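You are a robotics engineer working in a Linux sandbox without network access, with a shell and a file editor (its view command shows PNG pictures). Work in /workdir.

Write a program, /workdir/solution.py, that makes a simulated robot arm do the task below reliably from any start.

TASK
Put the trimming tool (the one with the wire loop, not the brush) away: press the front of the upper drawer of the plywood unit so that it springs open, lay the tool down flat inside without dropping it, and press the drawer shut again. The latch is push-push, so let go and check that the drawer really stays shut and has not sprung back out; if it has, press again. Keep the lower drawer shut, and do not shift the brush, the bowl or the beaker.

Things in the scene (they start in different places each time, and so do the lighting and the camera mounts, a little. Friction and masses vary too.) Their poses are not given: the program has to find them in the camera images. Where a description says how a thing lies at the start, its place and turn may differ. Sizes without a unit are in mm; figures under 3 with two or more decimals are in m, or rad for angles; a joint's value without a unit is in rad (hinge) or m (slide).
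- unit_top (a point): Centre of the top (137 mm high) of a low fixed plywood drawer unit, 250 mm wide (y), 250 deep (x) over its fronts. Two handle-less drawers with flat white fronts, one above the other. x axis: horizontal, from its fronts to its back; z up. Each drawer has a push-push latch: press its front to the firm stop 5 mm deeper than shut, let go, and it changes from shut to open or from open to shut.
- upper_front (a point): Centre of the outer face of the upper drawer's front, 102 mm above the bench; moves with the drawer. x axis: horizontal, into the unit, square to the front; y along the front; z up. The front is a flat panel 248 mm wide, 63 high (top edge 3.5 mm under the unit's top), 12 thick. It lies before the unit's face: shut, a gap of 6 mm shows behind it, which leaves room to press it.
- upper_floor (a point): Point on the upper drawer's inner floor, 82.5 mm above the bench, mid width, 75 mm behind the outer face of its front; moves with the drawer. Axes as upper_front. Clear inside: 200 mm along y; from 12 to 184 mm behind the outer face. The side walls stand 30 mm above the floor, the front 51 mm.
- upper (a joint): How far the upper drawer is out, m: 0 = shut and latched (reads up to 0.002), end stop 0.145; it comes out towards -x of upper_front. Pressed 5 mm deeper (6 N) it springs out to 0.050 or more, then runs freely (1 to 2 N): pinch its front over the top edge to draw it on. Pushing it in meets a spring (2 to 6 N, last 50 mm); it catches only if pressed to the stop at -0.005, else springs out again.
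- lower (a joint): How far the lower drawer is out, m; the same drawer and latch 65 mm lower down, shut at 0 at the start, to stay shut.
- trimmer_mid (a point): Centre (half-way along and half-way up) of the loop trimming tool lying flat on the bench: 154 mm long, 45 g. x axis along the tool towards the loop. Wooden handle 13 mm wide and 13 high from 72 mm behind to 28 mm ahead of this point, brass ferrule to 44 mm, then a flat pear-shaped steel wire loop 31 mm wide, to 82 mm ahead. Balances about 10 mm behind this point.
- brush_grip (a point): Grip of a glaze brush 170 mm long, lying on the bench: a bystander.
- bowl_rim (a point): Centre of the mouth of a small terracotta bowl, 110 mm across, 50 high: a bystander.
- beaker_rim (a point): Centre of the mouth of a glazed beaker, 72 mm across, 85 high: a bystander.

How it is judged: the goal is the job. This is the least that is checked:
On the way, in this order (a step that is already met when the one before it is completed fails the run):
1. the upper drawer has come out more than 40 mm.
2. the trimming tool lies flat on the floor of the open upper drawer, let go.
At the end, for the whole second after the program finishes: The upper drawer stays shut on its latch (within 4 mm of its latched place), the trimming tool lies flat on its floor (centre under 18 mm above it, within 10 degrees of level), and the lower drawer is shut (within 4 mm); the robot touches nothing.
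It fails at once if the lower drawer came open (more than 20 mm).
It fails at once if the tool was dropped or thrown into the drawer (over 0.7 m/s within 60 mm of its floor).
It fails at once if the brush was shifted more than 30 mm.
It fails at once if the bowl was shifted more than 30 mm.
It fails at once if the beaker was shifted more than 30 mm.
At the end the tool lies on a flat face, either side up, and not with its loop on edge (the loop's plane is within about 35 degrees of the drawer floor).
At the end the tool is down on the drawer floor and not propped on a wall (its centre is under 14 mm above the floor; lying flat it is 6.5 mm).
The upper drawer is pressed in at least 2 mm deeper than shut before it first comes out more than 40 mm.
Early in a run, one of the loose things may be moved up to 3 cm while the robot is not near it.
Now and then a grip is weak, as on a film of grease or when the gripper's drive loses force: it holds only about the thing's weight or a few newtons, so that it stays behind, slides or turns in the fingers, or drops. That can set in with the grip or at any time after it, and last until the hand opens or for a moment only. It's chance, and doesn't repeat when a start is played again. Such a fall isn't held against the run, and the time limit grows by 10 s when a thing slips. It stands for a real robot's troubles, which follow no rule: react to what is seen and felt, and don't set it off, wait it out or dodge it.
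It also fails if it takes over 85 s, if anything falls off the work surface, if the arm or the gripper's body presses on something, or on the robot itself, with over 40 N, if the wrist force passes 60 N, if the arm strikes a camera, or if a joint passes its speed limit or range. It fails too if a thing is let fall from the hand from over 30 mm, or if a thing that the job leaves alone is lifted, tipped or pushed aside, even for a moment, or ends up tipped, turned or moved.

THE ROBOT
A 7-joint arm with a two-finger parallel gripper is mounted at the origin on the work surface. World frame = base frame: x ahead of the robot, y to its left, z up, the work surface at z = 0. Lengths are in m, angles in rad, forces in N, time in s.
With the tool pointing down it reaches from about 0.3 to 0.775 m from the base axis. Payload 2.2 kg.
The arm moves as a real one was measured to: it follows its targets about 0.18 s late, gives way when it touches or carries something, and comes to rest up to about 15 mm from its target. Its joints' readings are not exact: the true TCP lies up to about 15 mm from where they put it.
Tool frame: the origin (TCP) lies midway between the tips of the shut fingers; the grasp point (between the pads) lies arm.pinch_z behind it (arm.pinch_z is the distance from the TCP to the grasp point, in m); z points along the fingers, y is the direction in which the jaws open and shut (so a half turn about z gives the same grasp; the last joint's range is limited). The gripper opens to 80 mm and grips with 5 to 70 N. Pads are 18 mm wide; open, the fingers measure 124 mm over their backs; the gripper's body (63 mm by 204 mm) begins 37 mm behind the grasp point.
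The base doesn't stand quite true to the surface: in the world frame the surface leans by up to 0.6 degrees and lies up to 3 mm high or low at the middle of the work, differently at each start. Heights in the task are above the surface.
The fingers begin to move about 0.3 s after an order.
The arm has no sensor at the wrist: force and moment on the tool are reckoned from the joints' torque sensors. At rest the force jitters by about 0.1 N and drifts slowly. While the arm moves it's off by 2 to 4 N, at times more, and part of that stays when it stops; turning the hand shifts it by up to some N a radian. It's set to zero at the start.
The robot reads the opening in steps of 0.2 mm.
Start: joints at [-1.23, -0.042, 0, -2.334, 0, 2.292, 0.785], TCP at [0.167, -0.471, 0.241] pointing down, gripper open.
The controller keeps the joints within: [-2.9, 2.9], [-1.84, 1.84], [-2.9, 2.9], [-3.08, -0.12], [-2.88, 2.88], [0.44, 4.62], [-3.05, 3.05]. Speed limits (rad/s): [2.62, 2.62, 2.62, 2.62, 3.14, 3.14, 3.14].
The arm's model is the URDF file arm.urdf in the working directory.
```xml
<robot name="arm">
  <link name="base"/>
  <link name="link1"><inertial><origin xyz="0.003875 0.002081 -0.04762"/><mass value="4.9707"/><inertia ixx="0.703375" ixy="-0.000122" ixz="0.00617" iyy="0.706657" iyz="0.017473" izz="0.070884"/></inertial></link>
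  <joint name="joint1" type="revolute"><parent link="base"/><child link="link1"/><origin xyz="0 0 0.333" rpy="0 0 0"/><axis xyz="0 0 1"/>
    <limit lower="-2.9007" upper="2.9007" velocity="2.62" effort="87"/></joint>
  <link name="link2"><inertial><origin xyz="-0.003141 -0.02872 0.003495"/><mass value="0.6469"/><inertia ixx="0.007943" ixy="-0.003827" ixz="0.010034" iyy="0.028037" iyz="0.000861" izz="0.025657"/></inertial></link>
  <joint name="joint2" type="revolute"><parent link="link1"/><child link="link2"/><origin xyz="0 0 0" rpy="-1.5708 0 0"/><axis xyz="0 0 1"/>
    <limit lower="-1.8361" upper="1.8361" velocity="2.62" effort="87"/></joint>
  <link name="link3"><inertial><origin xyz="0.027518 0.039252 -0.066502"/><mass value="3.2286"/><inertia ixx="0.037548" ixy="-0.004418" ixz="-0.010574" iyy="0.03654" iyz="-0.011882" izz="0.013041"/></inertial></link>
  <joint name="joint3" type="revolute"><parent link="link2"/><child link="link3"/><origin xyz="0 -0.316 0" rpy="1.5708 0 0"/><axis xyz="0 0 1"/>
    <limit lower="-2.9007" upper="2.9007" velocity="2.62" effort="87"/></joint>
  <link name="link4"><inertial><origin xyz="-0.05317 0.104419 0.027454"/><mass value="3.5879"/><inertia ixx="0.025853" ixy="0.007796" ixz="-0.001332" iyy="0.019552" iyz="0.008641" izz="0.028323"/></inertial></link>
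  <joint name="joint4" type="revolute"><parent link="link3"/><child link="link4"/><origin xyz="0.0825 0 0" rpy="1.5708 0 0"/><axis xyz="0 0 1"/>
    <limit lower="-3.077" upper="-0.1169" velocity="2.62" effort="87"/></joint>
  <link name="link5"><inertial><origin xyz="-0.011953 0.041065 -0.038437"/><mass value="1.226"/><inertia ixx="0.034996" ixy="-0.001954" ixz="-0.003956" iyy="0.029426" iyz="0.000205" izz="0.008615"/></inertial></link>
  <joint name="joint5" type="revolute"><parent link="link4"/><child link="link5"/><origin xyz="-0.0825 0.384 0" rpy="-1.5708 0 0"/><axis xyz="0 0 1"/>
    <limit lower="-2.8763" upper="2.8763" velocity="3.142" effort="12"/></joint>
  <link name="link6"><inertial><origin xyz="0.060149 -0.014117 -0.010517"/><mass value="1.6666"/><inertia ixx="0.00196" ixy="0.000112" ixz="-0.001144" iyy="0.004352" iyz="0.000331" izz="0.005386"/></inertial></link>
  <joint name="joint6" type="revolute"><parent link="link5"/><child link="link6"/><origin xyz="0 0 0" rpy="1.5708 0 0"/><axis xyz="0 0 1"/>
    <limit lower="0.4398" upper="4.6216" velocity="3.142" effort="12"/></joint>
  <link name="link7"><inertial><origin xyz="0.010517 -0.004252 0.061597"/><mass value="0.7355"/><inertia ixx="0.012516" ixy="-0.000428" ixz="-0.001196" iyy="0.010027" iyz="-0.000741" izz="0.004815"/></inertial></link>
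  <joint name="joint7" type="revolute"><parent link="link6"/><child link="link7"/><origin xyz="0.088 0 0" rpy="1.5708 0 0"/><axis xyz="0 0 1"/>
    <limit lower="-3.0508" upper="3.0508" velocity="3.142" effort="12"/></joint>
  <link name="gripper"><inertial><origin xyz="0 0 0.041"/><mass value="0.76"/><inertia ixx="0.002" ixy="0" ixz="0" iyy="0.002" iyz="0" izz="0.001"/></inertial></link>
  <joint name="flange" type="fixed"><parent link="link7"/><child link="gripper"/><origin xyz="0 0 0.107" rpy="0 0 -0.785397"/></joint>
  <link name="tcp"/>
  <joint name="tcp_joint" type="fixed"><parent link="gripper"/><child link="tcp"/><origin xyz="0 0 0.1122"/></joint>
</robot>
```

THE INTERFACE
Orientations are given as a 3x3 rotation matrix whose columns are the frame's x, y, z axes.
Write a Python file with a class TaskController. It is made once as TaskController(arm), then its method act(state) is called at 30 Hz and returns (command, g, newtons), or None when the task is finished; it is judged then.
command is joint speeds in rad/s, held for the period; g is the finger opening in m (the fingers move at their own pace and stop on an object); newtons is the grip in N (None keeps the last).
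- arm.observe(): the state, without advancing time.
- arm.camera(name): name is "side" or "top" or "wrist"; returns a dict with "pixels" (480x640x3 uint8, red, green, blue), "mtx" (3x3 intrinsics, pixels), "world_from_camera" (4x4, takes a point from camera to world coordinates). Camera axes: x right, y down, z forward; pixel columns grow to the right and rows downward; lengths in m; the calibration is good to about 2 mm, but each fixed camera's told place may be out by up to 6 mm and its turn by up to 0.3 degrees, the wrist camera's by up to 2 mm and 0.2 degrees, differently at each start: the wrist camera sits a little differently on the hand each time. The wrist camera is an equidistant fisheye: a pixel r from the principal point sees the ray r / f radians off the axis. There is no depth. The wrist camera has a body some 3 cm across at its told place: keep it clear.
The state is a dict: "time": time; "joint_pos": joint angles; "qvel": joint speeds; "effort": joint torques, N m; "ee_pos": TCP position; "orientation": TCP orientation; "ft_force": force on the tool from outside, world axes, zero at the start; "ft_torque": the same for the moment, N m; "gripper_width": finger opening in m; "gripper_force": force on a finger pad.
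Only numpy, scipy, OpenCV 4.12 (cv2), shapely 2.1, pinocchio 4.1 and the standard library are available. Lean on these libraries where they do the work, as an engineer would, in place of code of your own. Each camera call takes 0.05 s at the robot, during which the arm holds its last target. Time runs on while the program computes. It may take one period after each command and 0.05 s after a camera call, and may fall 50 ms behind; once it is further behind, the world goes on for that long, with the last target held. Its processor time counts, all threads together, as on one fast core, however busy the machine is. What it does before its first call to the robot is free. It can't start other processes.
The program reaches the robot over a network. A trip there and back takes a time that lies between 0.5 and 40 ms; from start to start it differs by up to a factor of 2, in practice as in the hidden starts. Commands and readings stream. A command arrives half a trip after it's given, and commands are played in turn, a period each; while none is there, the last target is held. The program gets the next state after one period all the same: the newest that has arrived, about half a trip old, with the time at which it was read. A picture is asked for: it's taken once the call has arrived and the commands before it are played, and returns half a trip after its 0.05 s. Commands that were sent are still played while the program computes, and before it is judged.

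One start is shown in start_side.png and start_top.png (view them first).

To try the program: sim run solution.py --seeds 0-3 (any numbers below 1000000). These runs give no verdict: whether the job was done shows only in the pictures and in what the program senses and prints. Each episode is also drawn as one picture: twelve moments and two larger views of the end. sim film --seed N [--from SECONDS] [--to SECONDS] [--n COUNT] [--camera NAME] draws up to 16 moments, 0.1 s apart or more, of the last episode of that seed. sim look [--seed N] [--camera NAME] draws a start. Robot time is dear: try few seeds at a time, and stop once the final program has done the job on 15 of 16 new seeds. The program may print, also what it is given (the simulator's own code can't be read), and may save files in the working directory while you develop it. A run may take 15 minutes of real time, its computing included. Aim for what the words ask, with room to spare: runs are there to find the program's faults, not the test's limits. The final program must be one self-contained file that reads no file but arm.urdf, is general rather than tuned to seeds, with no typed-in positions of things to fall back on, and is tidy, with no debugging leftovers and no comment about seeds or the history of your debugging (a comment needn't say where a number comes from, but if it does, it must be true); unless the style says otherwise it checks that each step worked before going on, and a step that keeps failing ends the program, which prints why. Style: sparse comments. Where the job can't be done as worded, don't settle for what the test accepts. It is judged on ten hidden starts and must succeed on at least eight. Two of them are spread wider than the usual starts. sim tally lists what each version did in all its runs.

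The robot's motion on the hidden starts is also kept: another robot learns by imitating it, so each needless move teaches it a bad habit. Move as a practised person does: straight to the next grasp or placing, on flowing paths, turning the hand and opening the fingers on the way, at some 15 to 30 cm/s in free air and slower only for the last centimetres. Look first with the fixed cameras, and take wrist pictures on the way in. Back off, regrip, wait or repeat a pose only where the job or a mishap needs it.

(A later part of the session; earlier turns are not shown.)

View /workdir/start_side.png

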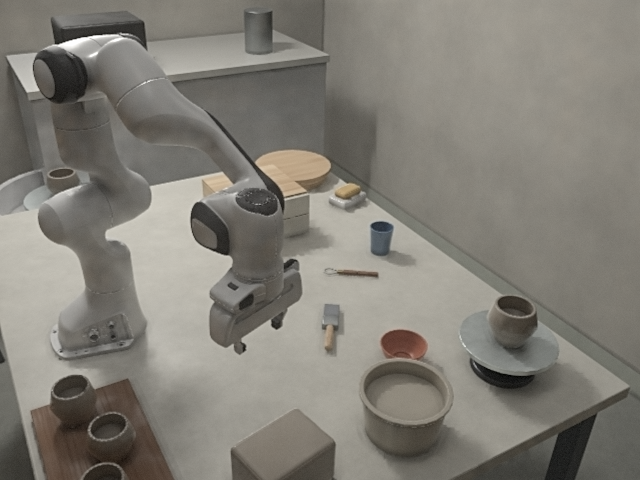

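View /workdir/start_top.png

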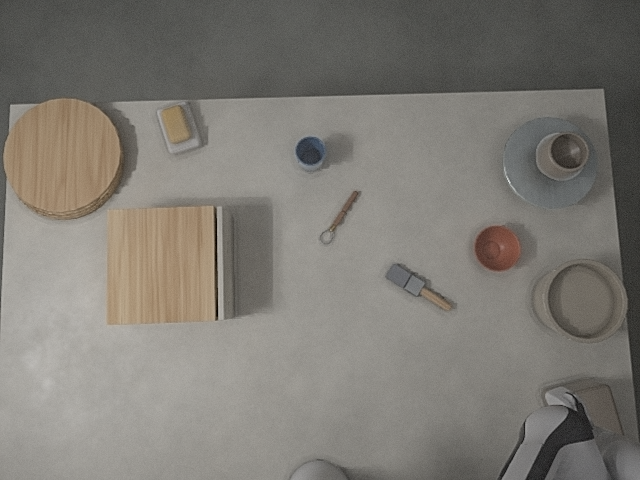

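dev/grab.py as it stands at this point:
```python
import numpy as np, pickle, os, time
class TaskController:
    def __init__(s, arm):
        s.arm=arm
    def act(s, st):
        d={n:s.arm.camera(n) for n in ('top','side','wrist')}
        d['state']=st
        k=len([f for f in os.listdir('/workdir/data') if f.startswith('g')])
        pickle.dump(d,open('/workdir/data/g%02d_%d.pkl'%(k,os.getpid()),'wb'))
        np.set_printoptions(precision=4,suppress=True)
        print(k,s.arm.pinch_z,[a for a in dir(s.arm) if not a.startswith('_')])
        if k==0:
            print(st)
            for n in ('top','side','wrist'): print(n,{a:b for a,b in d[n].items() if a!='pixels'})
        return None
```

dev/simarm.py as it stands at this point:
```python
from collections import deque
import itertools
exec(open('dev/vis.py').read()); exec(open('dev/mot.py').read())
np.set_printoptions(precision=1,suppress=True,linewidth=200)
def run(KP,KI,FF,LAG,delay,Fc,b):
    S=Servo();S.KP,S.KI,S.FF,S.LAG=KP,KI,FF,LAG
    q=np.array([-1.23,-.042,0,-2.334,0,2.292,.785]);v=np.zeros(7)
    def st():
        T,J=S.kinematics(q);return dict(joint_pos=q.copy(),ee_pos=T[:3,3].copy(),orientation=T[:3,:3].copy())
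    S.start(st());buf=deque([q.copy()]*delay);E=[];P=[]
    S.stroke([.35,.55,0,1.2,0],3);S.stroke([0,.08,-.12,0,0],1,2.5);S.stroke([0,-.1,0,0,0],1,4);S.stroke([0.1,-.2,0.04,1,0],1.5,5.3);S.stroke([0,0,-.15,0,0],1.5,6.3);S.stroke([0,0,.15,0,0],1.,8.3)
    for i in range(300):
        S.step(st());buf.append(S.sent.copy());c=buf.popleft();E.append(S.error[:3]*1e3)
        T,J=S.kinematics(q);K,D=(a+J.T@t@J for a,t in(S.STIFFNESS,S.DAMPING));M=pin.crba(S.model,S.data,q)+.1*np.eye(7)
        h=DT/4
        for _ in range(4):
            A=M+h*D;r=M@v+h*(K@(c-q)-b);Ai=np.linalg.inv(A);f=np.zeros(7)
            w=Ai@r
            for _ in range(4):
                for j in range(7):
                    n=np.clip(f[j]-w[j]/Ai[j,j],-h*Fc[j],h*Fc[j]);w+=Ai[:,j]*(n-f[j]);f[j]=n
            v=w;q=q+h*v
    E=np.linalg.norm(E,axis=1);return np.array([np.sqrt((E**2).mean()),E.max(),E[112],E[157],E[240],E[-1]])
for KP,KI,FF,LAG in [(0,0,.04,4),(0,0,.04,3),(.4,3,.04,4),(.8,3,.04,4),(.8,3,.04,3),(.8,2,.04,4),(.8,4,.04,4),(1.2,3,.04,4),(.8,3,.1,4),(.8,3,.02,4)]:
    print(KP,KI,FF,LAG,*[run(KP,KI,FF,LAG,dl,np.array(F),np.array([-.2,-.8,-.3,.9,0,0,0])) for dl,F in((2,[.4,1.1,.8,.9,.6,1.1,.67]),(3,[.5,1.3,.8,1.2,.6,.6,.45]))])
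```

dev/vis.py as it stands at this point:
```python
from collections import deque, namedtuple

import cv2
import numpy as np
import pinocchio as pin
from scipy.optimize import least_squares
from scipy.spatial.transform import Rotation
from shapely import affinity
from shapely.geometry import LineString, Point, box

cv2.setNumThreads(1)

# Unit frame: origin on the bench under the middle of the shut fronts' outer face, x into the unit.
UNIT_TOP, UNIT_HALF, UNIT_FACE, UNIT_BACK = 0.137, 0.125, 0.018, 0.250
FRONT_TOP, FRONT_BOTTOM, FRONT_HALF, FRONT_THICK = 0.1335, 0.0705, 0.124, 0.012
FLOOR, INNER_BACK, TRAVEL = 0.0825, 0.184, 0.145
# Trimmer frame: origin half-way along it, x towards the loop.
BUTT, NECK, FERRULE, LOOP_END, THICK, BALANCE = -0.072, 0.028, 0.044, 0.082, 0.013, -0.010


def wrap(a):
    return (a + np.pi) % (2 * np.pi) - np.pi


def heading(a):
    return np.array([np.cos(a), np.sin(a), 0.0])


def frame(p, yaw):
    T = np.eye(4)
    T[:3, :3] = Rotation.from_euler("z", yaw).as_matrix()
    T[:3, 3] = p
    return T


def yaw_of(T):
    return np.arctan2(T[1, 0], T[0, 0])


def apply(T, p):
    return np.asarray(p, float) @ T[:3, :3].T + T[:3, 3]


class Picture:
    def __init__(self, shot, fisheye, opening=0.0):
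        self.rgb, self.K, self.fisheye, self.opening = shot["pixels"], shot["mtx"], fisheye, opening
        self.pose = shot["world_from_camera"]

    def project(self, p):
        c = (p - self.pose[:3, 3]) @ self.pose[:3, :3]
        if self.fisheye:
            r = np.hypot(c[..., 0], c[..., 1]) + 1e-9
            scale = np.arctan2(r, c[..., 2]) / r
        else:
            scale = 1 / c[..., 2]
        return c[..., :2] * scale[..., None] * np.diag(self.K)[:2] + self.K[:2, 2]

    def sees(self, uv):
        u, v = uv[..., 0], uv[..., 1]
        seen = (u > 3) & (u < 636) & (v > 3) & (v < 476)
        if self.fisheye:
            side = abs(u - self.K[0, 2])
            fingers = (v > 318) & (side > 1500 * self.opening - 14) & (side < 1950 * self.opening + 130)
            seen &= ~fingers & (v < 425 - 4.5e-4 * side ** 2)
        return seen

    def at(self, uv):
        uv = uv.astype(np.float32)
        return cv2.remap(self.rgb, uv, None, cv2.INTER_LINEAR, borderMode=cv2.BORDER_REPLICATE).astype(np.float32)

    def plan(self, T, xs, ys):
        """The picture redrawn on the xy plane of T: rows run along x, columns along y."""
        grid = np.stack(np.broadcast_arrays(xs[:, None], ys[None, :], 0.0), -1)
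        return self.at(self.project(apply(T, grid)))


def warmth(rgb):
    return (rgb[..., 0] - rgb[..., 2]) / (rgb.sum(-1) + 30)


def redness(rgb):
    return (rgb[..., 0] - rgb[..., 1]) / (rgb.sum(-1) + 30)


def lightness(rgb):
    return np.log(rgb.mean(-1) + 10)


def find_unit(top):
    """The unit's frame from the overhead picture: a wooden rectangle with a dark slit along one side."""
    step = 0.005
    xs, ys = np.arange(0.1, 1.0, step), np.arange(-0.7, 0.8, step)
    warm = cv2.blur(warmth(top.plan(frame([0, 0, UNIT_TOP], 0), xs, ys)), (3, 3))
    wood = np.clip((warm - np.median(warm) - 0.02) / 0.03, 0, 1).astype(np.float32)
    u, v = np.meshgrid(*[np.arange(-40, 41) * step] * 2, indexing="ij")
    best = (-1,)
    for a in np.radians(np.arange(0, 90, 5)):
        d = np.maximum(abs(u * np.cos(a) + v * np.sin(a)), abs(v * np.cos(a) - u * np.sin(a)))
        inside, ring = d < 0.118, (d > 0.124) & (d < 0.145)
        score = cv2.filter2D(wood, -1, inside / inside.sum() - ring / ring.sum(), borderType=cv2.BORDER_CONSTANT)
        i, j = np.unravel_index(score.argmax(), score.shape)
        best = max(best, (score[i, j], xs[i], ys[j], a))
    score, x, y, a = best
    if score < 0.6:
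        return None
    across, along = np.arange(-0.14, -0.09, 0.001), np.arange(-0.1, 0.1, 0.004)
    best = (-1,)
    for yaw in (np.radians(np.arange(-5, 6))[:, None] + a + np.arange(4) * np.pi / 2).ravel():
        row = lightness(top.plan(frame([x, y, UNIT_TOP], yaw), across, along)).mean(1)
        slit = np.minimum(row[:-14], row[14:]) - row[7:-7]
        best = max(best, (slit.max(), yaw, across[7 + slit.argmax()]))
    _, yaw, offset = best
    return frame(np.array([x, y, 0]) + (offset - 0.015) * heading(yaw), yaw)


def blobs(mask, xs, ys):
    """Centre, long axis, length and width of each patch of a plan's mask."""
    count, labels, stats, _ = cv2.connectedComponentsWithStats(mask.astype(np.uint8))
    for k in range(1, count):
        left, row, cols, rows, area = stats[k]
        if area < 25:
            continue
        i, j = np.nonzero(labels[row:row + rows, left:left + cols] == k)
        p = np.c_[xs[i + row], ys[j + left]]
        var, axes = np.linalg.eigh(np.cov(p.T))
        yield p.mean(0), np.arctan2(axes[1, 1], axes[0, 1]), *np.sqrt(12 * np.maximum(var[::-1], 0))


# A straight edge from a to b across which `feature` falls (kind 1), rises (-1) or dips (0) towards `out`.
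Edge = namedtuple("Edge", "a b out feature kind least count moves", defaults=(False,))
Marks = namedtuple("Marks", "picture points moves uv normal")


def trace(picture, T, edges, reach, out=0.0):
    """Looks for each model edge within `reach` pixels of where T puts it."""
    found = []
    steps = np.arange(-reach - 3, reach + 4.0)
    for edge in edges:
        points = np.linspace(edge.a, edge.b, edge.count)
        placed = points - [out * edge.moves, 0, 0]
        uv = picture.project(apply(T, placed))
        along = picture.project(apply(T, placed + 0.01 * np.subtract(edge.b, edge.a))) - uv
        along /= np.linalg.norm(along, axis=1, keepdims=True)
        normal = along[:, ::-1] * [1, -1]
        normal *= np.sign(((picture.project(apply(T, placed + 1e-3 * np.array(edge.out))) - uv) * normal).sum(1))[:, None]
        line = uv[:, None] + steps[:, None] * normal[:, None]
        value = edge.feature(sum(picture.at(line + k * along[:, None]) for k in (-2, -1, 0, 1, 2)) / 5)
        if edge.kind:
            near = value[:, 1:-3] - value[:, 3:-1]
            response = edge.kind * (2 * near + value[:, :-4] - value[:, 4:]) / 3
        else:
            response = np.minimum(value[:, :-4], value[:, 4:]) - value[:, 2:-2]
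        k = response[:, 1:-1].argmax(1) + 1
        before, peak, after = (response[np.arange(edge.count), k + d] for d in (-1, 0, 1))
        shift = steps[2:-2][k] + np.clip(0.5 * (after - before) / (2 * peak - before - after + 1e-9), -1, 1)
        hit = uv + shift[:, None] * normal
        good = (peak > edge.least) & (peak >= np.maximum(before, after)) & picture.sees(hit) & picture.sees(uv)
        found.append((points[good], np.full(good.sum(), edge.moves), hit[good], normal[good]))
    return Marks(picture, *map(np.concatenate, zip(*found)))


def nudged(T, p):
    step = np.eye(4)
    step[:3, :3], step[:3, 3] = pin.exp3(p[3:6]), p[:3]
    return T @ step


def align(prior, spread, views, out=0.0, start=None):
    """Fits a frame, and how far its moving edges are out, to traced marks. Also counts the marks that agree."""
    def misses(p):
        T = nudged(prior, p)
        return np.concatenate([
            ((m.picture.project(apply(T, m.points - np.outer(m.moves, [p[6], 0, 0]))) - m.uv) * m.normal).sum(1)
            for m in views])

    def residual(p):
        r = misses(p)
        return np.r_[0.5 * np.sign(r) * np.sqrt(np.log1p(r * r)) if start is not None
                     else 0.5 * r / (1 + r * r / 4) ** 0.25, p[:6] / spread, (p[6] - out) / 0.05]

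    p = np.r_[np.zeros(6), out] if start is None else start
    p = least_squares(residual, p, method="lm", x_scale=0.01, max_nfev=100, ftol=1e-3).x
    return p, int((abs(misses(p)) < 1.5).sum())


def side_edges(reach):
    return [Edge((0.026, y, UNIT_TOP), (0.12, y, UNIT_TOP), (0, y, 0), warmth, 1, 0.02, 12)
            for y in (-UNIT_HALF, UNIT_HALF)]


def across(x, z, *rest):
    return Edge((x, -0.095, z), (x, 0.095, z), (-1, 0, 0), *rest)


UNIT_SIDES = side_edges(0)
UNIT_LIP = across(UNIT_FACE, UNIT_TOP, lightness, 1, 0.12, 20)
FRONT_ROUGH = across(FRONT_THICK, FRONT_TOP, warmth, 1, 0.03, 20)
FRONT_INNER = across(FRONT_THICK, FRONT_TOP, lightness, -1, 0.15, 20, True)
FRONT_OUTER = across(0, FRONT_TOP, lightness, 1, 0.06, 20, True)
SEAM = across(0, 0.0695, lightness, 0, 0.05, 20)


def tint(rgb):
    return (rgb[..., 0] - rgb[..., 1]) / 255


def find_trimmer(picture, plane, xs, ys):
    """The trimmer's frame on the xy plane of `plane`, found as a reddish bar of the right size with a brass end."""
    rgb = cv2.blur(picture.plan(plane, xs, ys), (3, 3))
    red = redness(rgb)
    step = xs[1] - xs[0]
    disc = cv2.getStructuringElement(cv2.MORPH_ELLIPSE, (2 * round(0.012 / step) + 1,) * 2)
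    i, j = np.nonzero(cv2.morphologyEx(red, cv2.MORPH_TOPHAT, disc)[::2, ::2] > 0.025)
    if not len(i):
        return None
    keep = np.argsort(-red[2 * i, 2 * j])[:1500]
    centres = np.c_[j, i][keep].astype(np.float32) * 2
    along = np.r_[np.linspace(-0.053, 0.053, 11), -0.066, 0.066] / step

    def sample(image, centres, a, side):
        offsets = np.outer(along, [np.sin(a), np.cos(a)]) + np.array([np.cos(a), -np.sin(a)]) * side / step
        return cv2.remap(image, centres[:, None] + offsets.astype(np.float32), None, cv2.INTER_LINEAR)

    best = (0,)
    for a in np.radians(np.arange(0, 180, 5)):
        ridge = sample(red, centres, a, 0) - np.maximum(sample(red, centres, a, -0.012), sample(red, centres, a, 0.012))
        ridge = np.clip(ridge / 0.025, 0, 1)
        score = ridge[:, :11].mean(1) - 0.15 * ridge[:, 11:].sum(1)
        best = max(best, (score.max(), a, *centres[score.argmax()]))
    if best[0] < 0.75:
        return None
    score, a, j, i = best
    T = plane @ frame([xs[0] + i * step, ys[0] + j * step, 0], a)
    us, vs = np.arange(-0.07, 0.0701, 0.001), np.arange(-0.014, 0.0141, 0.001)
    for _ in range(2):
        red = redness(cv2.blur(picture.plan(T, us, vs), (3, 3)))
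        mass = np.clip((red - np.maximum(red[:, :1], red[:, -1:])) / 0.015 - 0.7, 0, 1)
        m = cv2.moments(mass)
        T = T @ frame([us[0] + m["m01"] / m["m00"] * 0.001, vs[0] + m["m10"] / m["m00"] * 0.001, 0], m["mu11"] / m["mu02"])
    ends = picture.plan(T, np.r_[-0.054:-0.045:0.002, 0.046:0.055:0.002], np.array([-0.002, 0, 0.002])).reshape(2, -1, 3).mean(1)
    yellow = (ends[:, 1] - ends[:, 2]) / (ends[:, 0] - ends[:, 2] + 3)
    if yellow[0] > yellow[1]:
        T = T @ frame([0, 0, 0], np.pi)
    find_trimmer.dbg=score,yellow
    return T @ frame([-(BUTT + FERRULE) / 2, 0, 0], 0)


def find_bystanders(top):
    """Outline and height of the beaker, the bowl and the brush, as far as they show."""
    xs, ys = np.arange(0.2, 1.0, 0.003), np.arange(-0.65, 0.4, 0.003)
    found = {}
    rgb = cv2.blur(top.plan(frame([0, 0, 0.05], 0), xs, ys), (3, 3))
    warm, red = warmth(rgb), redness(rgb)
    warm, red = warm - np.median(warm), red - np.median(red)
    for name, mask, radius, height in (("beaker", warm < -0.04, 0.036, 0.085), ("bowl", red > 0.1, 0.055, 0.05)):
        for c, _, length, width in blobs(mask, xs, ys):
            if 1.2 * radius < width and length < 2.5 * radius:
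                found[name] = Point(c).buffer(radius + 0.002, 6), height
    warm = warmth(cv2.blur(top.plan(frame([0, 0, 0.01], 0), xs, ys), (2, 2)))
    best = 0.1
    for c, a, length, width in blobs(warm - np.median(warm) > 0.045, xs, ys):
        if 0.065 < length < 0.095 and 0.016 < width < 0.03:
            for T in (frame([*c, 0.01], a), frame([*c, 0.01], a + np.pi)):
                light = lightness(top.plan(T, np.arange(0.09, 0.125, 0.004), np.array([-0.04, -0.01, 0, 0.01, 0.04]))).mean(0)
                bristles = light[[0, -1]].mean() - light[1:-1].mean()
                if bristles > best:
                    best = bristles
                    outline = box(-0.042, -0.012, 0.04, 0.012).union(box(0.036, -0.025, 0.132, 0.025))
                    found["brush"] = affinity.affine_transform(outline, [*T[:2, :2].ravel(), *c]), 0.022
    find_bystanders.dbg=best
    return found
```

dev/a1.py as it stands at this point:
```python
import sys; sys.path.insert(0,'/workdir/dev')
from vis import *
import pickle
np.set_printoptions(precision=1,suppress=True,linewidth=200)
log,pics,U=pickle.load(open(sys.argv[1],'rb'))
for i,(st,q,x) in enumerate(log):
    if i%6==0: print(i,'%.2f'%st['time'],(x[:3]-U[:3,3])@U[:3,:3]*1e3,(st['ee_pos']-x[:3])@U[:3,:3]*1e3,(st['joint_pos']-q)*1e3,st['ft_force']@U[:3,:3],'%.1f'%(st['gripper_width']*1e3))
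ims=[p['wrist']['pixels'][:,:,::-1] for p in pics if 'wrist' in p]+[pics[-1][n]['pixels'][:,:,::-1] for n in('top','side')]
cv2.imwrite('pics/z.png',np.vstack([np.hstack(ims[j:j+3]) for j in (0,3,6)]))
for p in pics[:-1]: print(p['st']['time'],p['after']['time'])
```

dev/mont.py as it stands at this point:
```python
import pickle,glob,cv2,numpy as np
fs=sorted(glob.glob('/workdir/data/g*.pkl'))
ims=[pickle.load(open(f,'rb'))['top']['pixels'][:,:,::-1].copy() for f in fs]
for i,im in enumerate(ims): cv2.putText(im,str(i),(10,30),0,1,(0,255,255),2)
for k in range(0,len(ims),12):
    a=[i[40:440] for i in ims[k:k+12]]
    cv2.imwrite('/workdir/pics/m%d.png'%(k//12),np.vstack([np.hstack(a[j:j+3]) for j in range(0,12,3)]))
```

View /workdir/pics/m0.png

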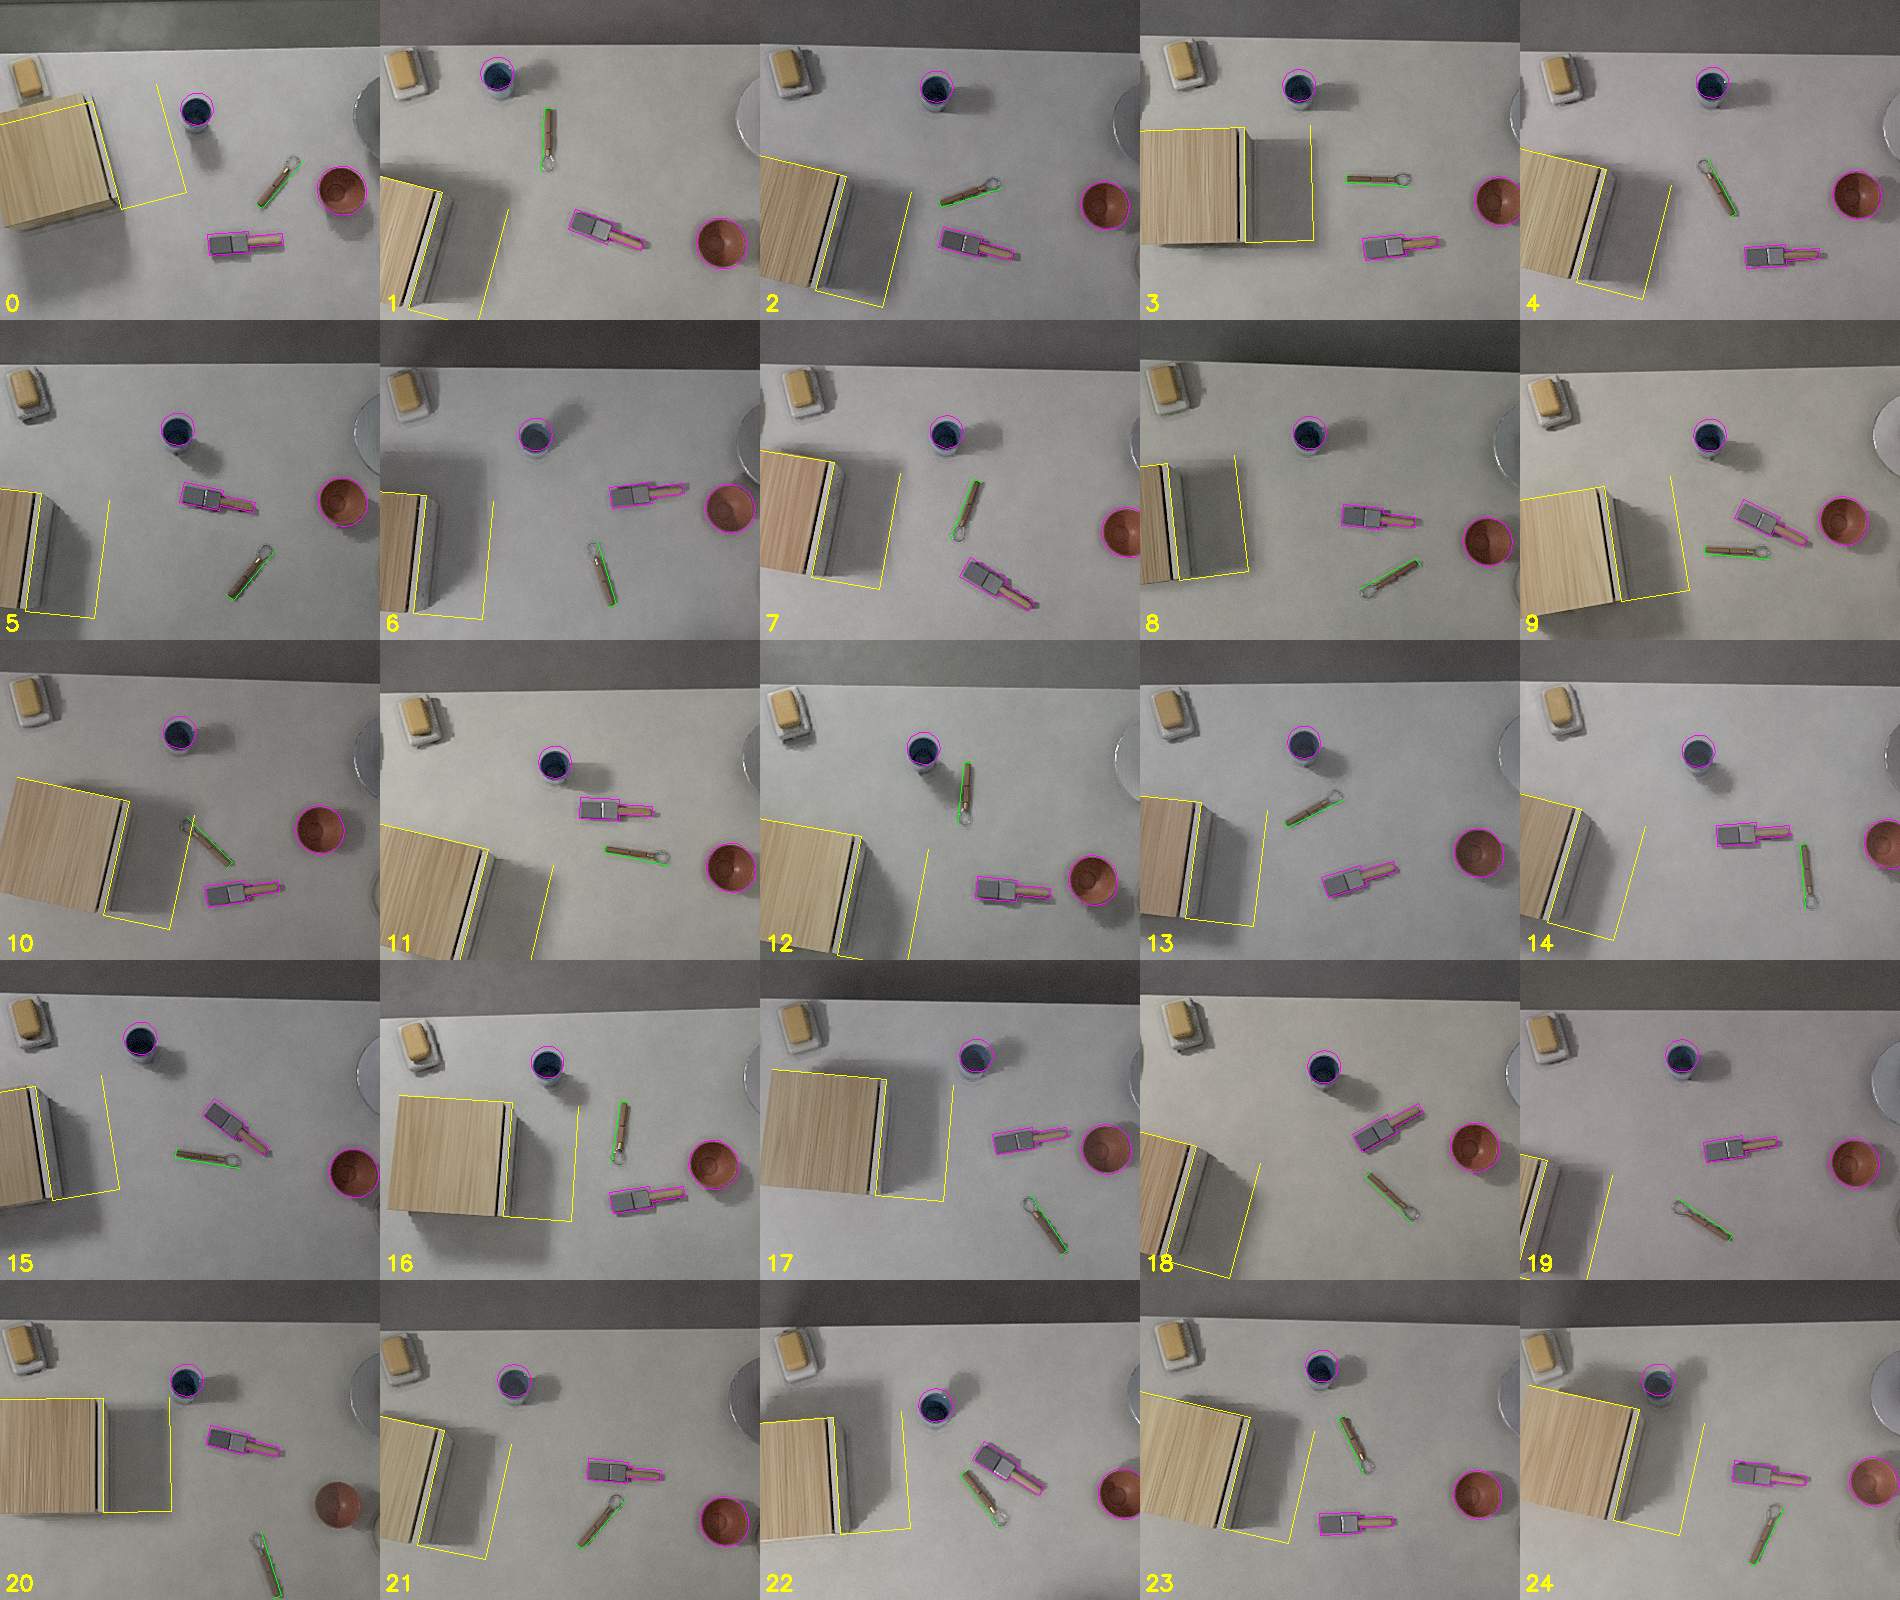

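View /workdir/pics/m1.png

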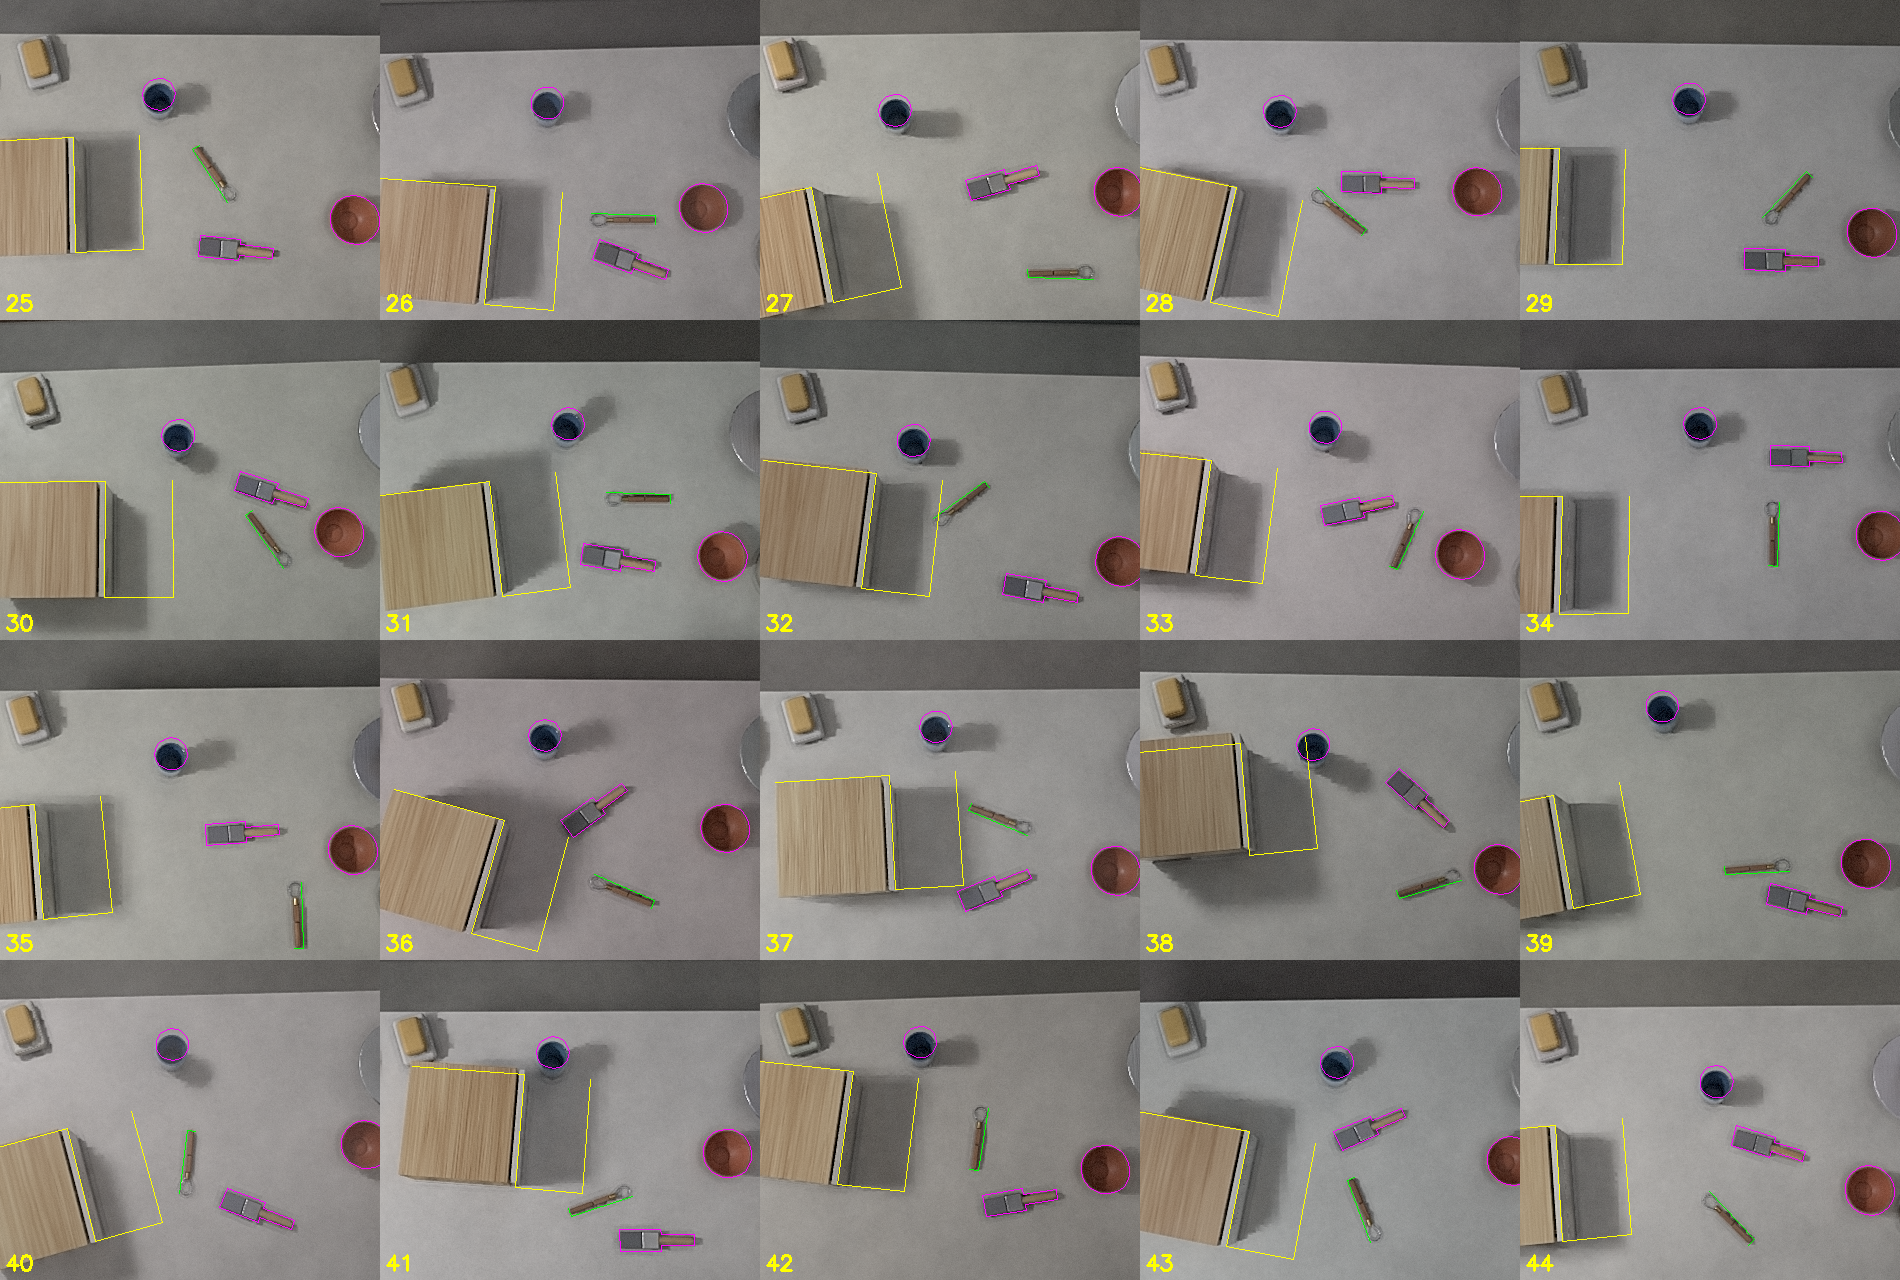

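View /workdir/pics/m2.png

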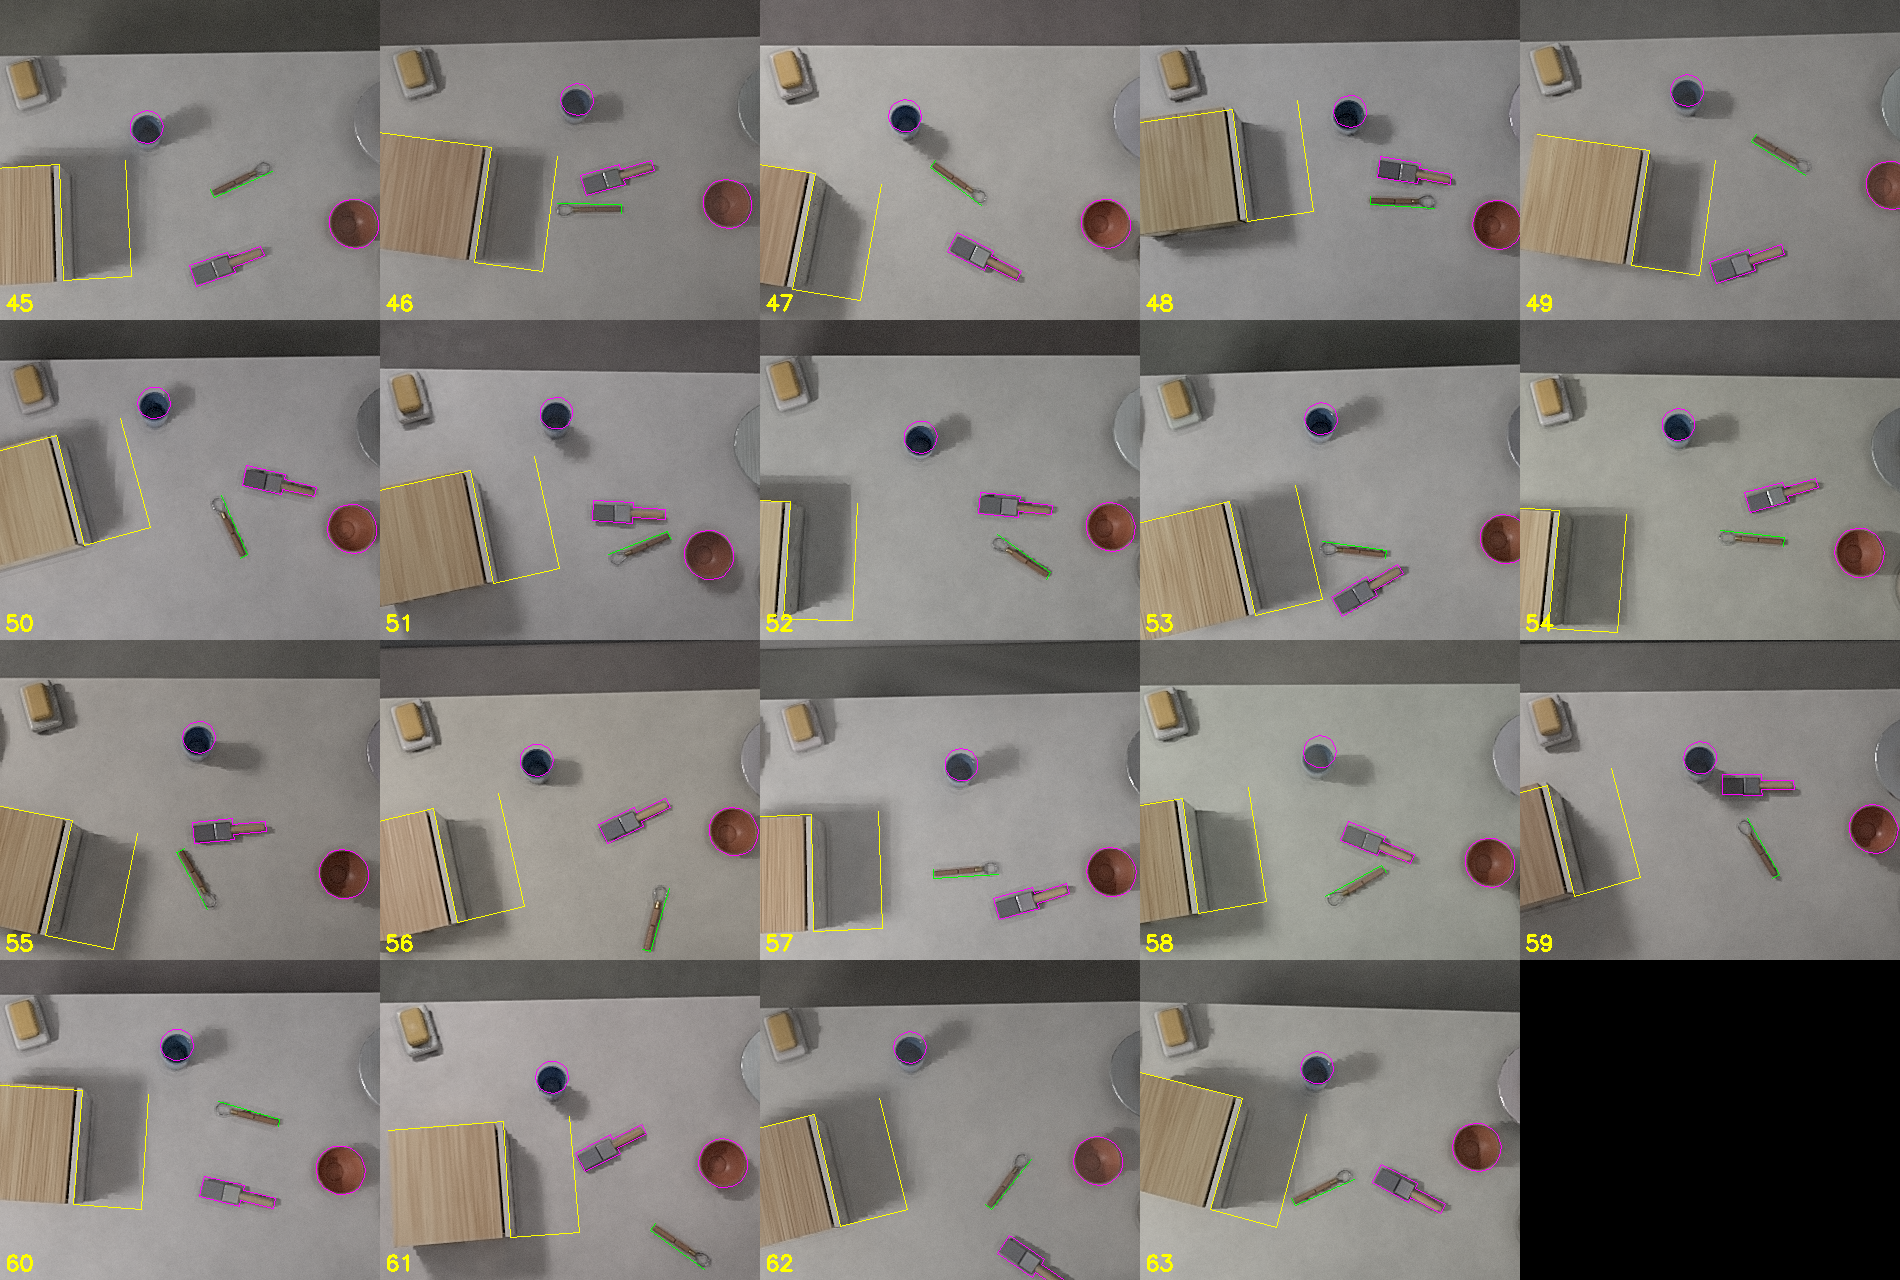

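```bash
cd /workdir; python3 - <<'E'
s=open('dev/vis.py').read()
s=s.replace('''    return frame(np.array([x, y, 0]) + (offset - 0.015) * heading(yaw), yaw)
''','''    unit = frame(np.array([x, y, 0]) + (offset - 0.015) * heading(yaw), yaw)
    # Only the side that faces away from the camera shows a true outline of the top.
    side = -np.sign((top.pose[:3, 3] - unit[:3, 3]) @ unit[:3, 1])
    ys = np.arange(0.095, 0.16, 0.001)
    row = np.median(warmth(top.plan(unit @ frame([0, 0, UNIT_TOP], 0), np.arange(0.03, 0.14, 0.003), side * ys)), 0)
    return unit @ frame([0, side * (ys[2 + np.argmax(row[:-4] - row[4:])] - UNIT_HALF), 0], 0)
''')
s=s.replace('frame([0, 0, 0.05], 0), xs, ys), (3, 3))','frame([0, 0, 0.065], 0), xs, ys), (3, 3))').replace("red > 0.1,","red > 0.06,").replace("warm < -0.04","warm < -0.03")
s=s.replace('''kind least count moves", defaults=(False,))''','''kind least count moves", defaults=((0, 0, 0),))''')
s=s.replace("placed = points - [out * edge.moves, 0, 0]","placed = points + out * np.array(edge.moves)").replace("np.full(good.sum(), edge.moves)","np.tile(edge.moves, (good.sum(), 1))")
s=s.replace("m.points - np.outer(m.moves, [p[6], 0, 0])","m.points + p[6] * m.moves").replace("20, True)","20, (-1, 0, 0))")
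s=s.replace("p[:6] / spread, (p[6] - out) / 0.05]","(p - np.r_[np.zeros(6), out]) / spread]")
s+='''

def yellowness(rgb):
    return (rgb[..., 1] - rgb[..., 2]) / (rgb.sum(-1) + 30)

GROOVE=-.010
def trimmer_edges(picture, T):
    eye = apply(np.linalg.inv(T), picture.pose[:3, 3])

    def outline(axis, sign, at, half, radius):
        """Where the line of sight grazes a rounded end or side."""
        core = np.array([at - sign * radius, (half - radius) * (1 if sign * (eye[axis] - at) < 0 else -1)])
        ray = eye[[axis, 2]] - core
        return core + radius * sign * np.array([ray[1], -ray[0]]) / np.linalg.norm(ray)

    def end(x, z, sign, *rest):
        return Edge((x, -0.002, z), (x, 0.002, z), (sign, 0, 0), *rest, 6)

    edges = [end(*outline(0, -1, BUTT, THICK / 2, 0.0025), -1, redness, 1, 0.01),
             end(*outline(0, 1, FERRULE, 0.0045, 0.0005), 1, warmth, 1, 0.015),
             end(GROOVE, 0.005, 1, lightness, 0, 0.06),
             end(NECK, 0.0045, 1, yellowness, -1, 0.01)]
    for sign in (-1, 1):
        y, z = outline(1, sign, sign * THICK / 2, THICK / 2, 0.0025)
        for x0, x1, count in ((BUTT + 0.006, GROOVE - 0.005, 10), (GROOVE + 0.005, NECK - 0.005, 6)):
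            edges.append(Edge((x0, y, z), (x1, y, z), (0, sign, 0), redness, 1, 0.01, count, (0, sign, 0)))
    return edges
'''
open('dev/vis.py','w').write(s)
E
cat > dev/t5.py <<'E'
import sys; sys.path.insert(0,'/workdir/dev')
from vis import *
import pickle,glob,time
np.set_printoptions(precision=2,suppress=True,linewidth=200)
for fn in sorted(glob.glob('data/e2_*')):
  log,pics,U,T0=pickle.load(open(fn,'rb'))
  for p in pics:
    if p['name'] in('t0','t1','t2','lift'):
        P=Picture(p['wrist'],True,p['st']['gripper_width']);t=time.time()
        g=np.arange(-.11,.11,.002)
        T=find_trimmer(P,T0@frame([0,0,.01],0),g,g)
        if T is None: print('none');continue
        sp=np.array([.02,.02,.015,.002,.008,.1,.001])
        x=None
        for r in (12,4):
            C=T if x is None else nudged(T,x)
            E=trimmer_edges(P,C)
            x,n=align(T,sp,[trace(P,C,E[:2]+E[4:],r)],0,x)
        C=nudged(T,x);t=time.time()-t;R=[]
        for e in trimmer_edges(P,C):
            m=trace(P,C,[e],10,x[6]);r=((m.uv-P.project(apply(C,m.points+x[6]*m.moves)))*m.normal).sum(1)
            sc=((P.project(apply(C,m.points+1e-3*np.array(e.out)))-P.project(apply(C,m.points)))*m.normal).sum(1)
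            R.append(np.median(r/sc) if len(r) else np.nan)
        print(p['name'],C[:3,3]*1e3,round(np.degrees(yaw_of(C)),1),x[6].round(5),n,round(t,3),np.array(R))
E
python3 dev/t5.py; sim run dev/grab.py --seeds 114 | head -1; python3 - <<'E'
import sys; sys.path.insert(0,'/workdir/dev')
from vis import *
import pickle,glob
for f in sorted(glob.glob('data/g*.pkl')):
    top=Picture(pickle.load(open(f,'rb'))['top'],False);U=find_unit(top);B=find_bystanders(top)
    c=B['beaker'][0].centroid;print(list(B),(apply(np.linalg.inv(U),[c.x,c.y,0])*1e3).round())
E
```

```text
t0 [ 605.69 -116.78   14.8 ] -67.8 -0.00028 43 0.021 [ 0.03  0.08 -4.16 -2.34 -0.03  0.05 -0.   -0.01]
t1 [ 604.28 -114.53   14.31] -68.0 -0.00057 43 0.017 [ 0.02  0.04 -4.21 -1.65 -0.31  0.4  -0.05  0.12]
t2 [ 604.81 -114.06    6.4 ] -68.2 -0.00028 30 0.018 [ 0.01   nan  0.2   5.62 -0.23  0.23  0.04   nan]
lift [ 606.22 -116.62   16.62] -67.7 -0.00032 43 0.015 [-0.01  0.09 -4.38 -3.33 -0.03  0.09 -0.1   0.09]
t0 [ 626.97 -170.     15.96] -89.0 -0.00067 44 0.016 [ 0.05  0.1  -3.32  0.94 -0.06 -0.01 -0.09  0.03]
t1 [ 626.27 -168.23   14.43] -88.8 -0.00084 36 0.014 [-0.03  0.08 -3.39  0.91  0.06 -0.22 -0.06 -0.19]
t2 [ 628.43 -168.42    4.58] -88.4 -0.00044 25 0.015 [ 0.02   nan   nan   nan  0.07 -0.47 -0.07   nan]
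lift [ 627.55 -171.21   15.14] -89.1 -0.00068 44 0.015 [ 0.12  0.19 -3.37 -2.67 -0.04  0.08 -0.11  0.11]
seed 114: ran (1.53 s)
['beaker', 'bowl', 'brush'] [-222.  -30.    0.]
['beaker', 'bowl', 'brush'] [ -37. -420.    0.]
['beaker', 'bowl', 'brush'] [-140. -379.    0.]
['beaker', 'bowl', 'brush'] [-122. -227.    0.]
['beaker', 'bowl', 'brush'] [-177. -378.    0.]
['beaker', 'bowl', 'brush'] [-275. -304.    0.]
['beaker', 'bowl', 'brush'] [-220. -285.    0.]
['beaker', 'bowl', 'brush'] [-227. -237.    0.]
['beaker', 'bowl', 'brush'] [-314. -161.    0.]
['beaker', 'bowl', 'brush'] [-250. -211.    0.]
['beaker', 'bowl', 'brush'] [ -74. -305.    0.]
['beaker', 'bowl', 'brush'] [ -92. -358.    0.]
['beaker', 'bowl', 'brush'] [ -94. -353.    0.]
['beaker', 'bowl', 'brush'] [-205. -293.    0.]
['beaker', 'bowl', 'brush'] [-211. -327.    0.]
['beaker', 'bowl', 'brush'] [-242. -199.    0.]
['beaker', 'bowl', 'brush'] [ -70. -233.    0.]
['beaker', 'bowl', 'brush'] [-191. -202.    0.]
['beaker', 'bowl', 'brush'] [-223. -374.    0.]
['beaker', 'bowl', 'brush'] [-225. -428.    0.]
['beaker', 'bowl', 'brush'] [-188. -172.    0.]
['beaker', 'bowl', 'brush'] [-119. -269.    0.]
['beaker', 'bowl', 'brush'] [-220. -138.    0.]
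['beaker', 'bowl', 'brush'] [-128. -285.    0.]
['beaker', 'bowl', 'brush'] [-154.  -93.    0.]
```

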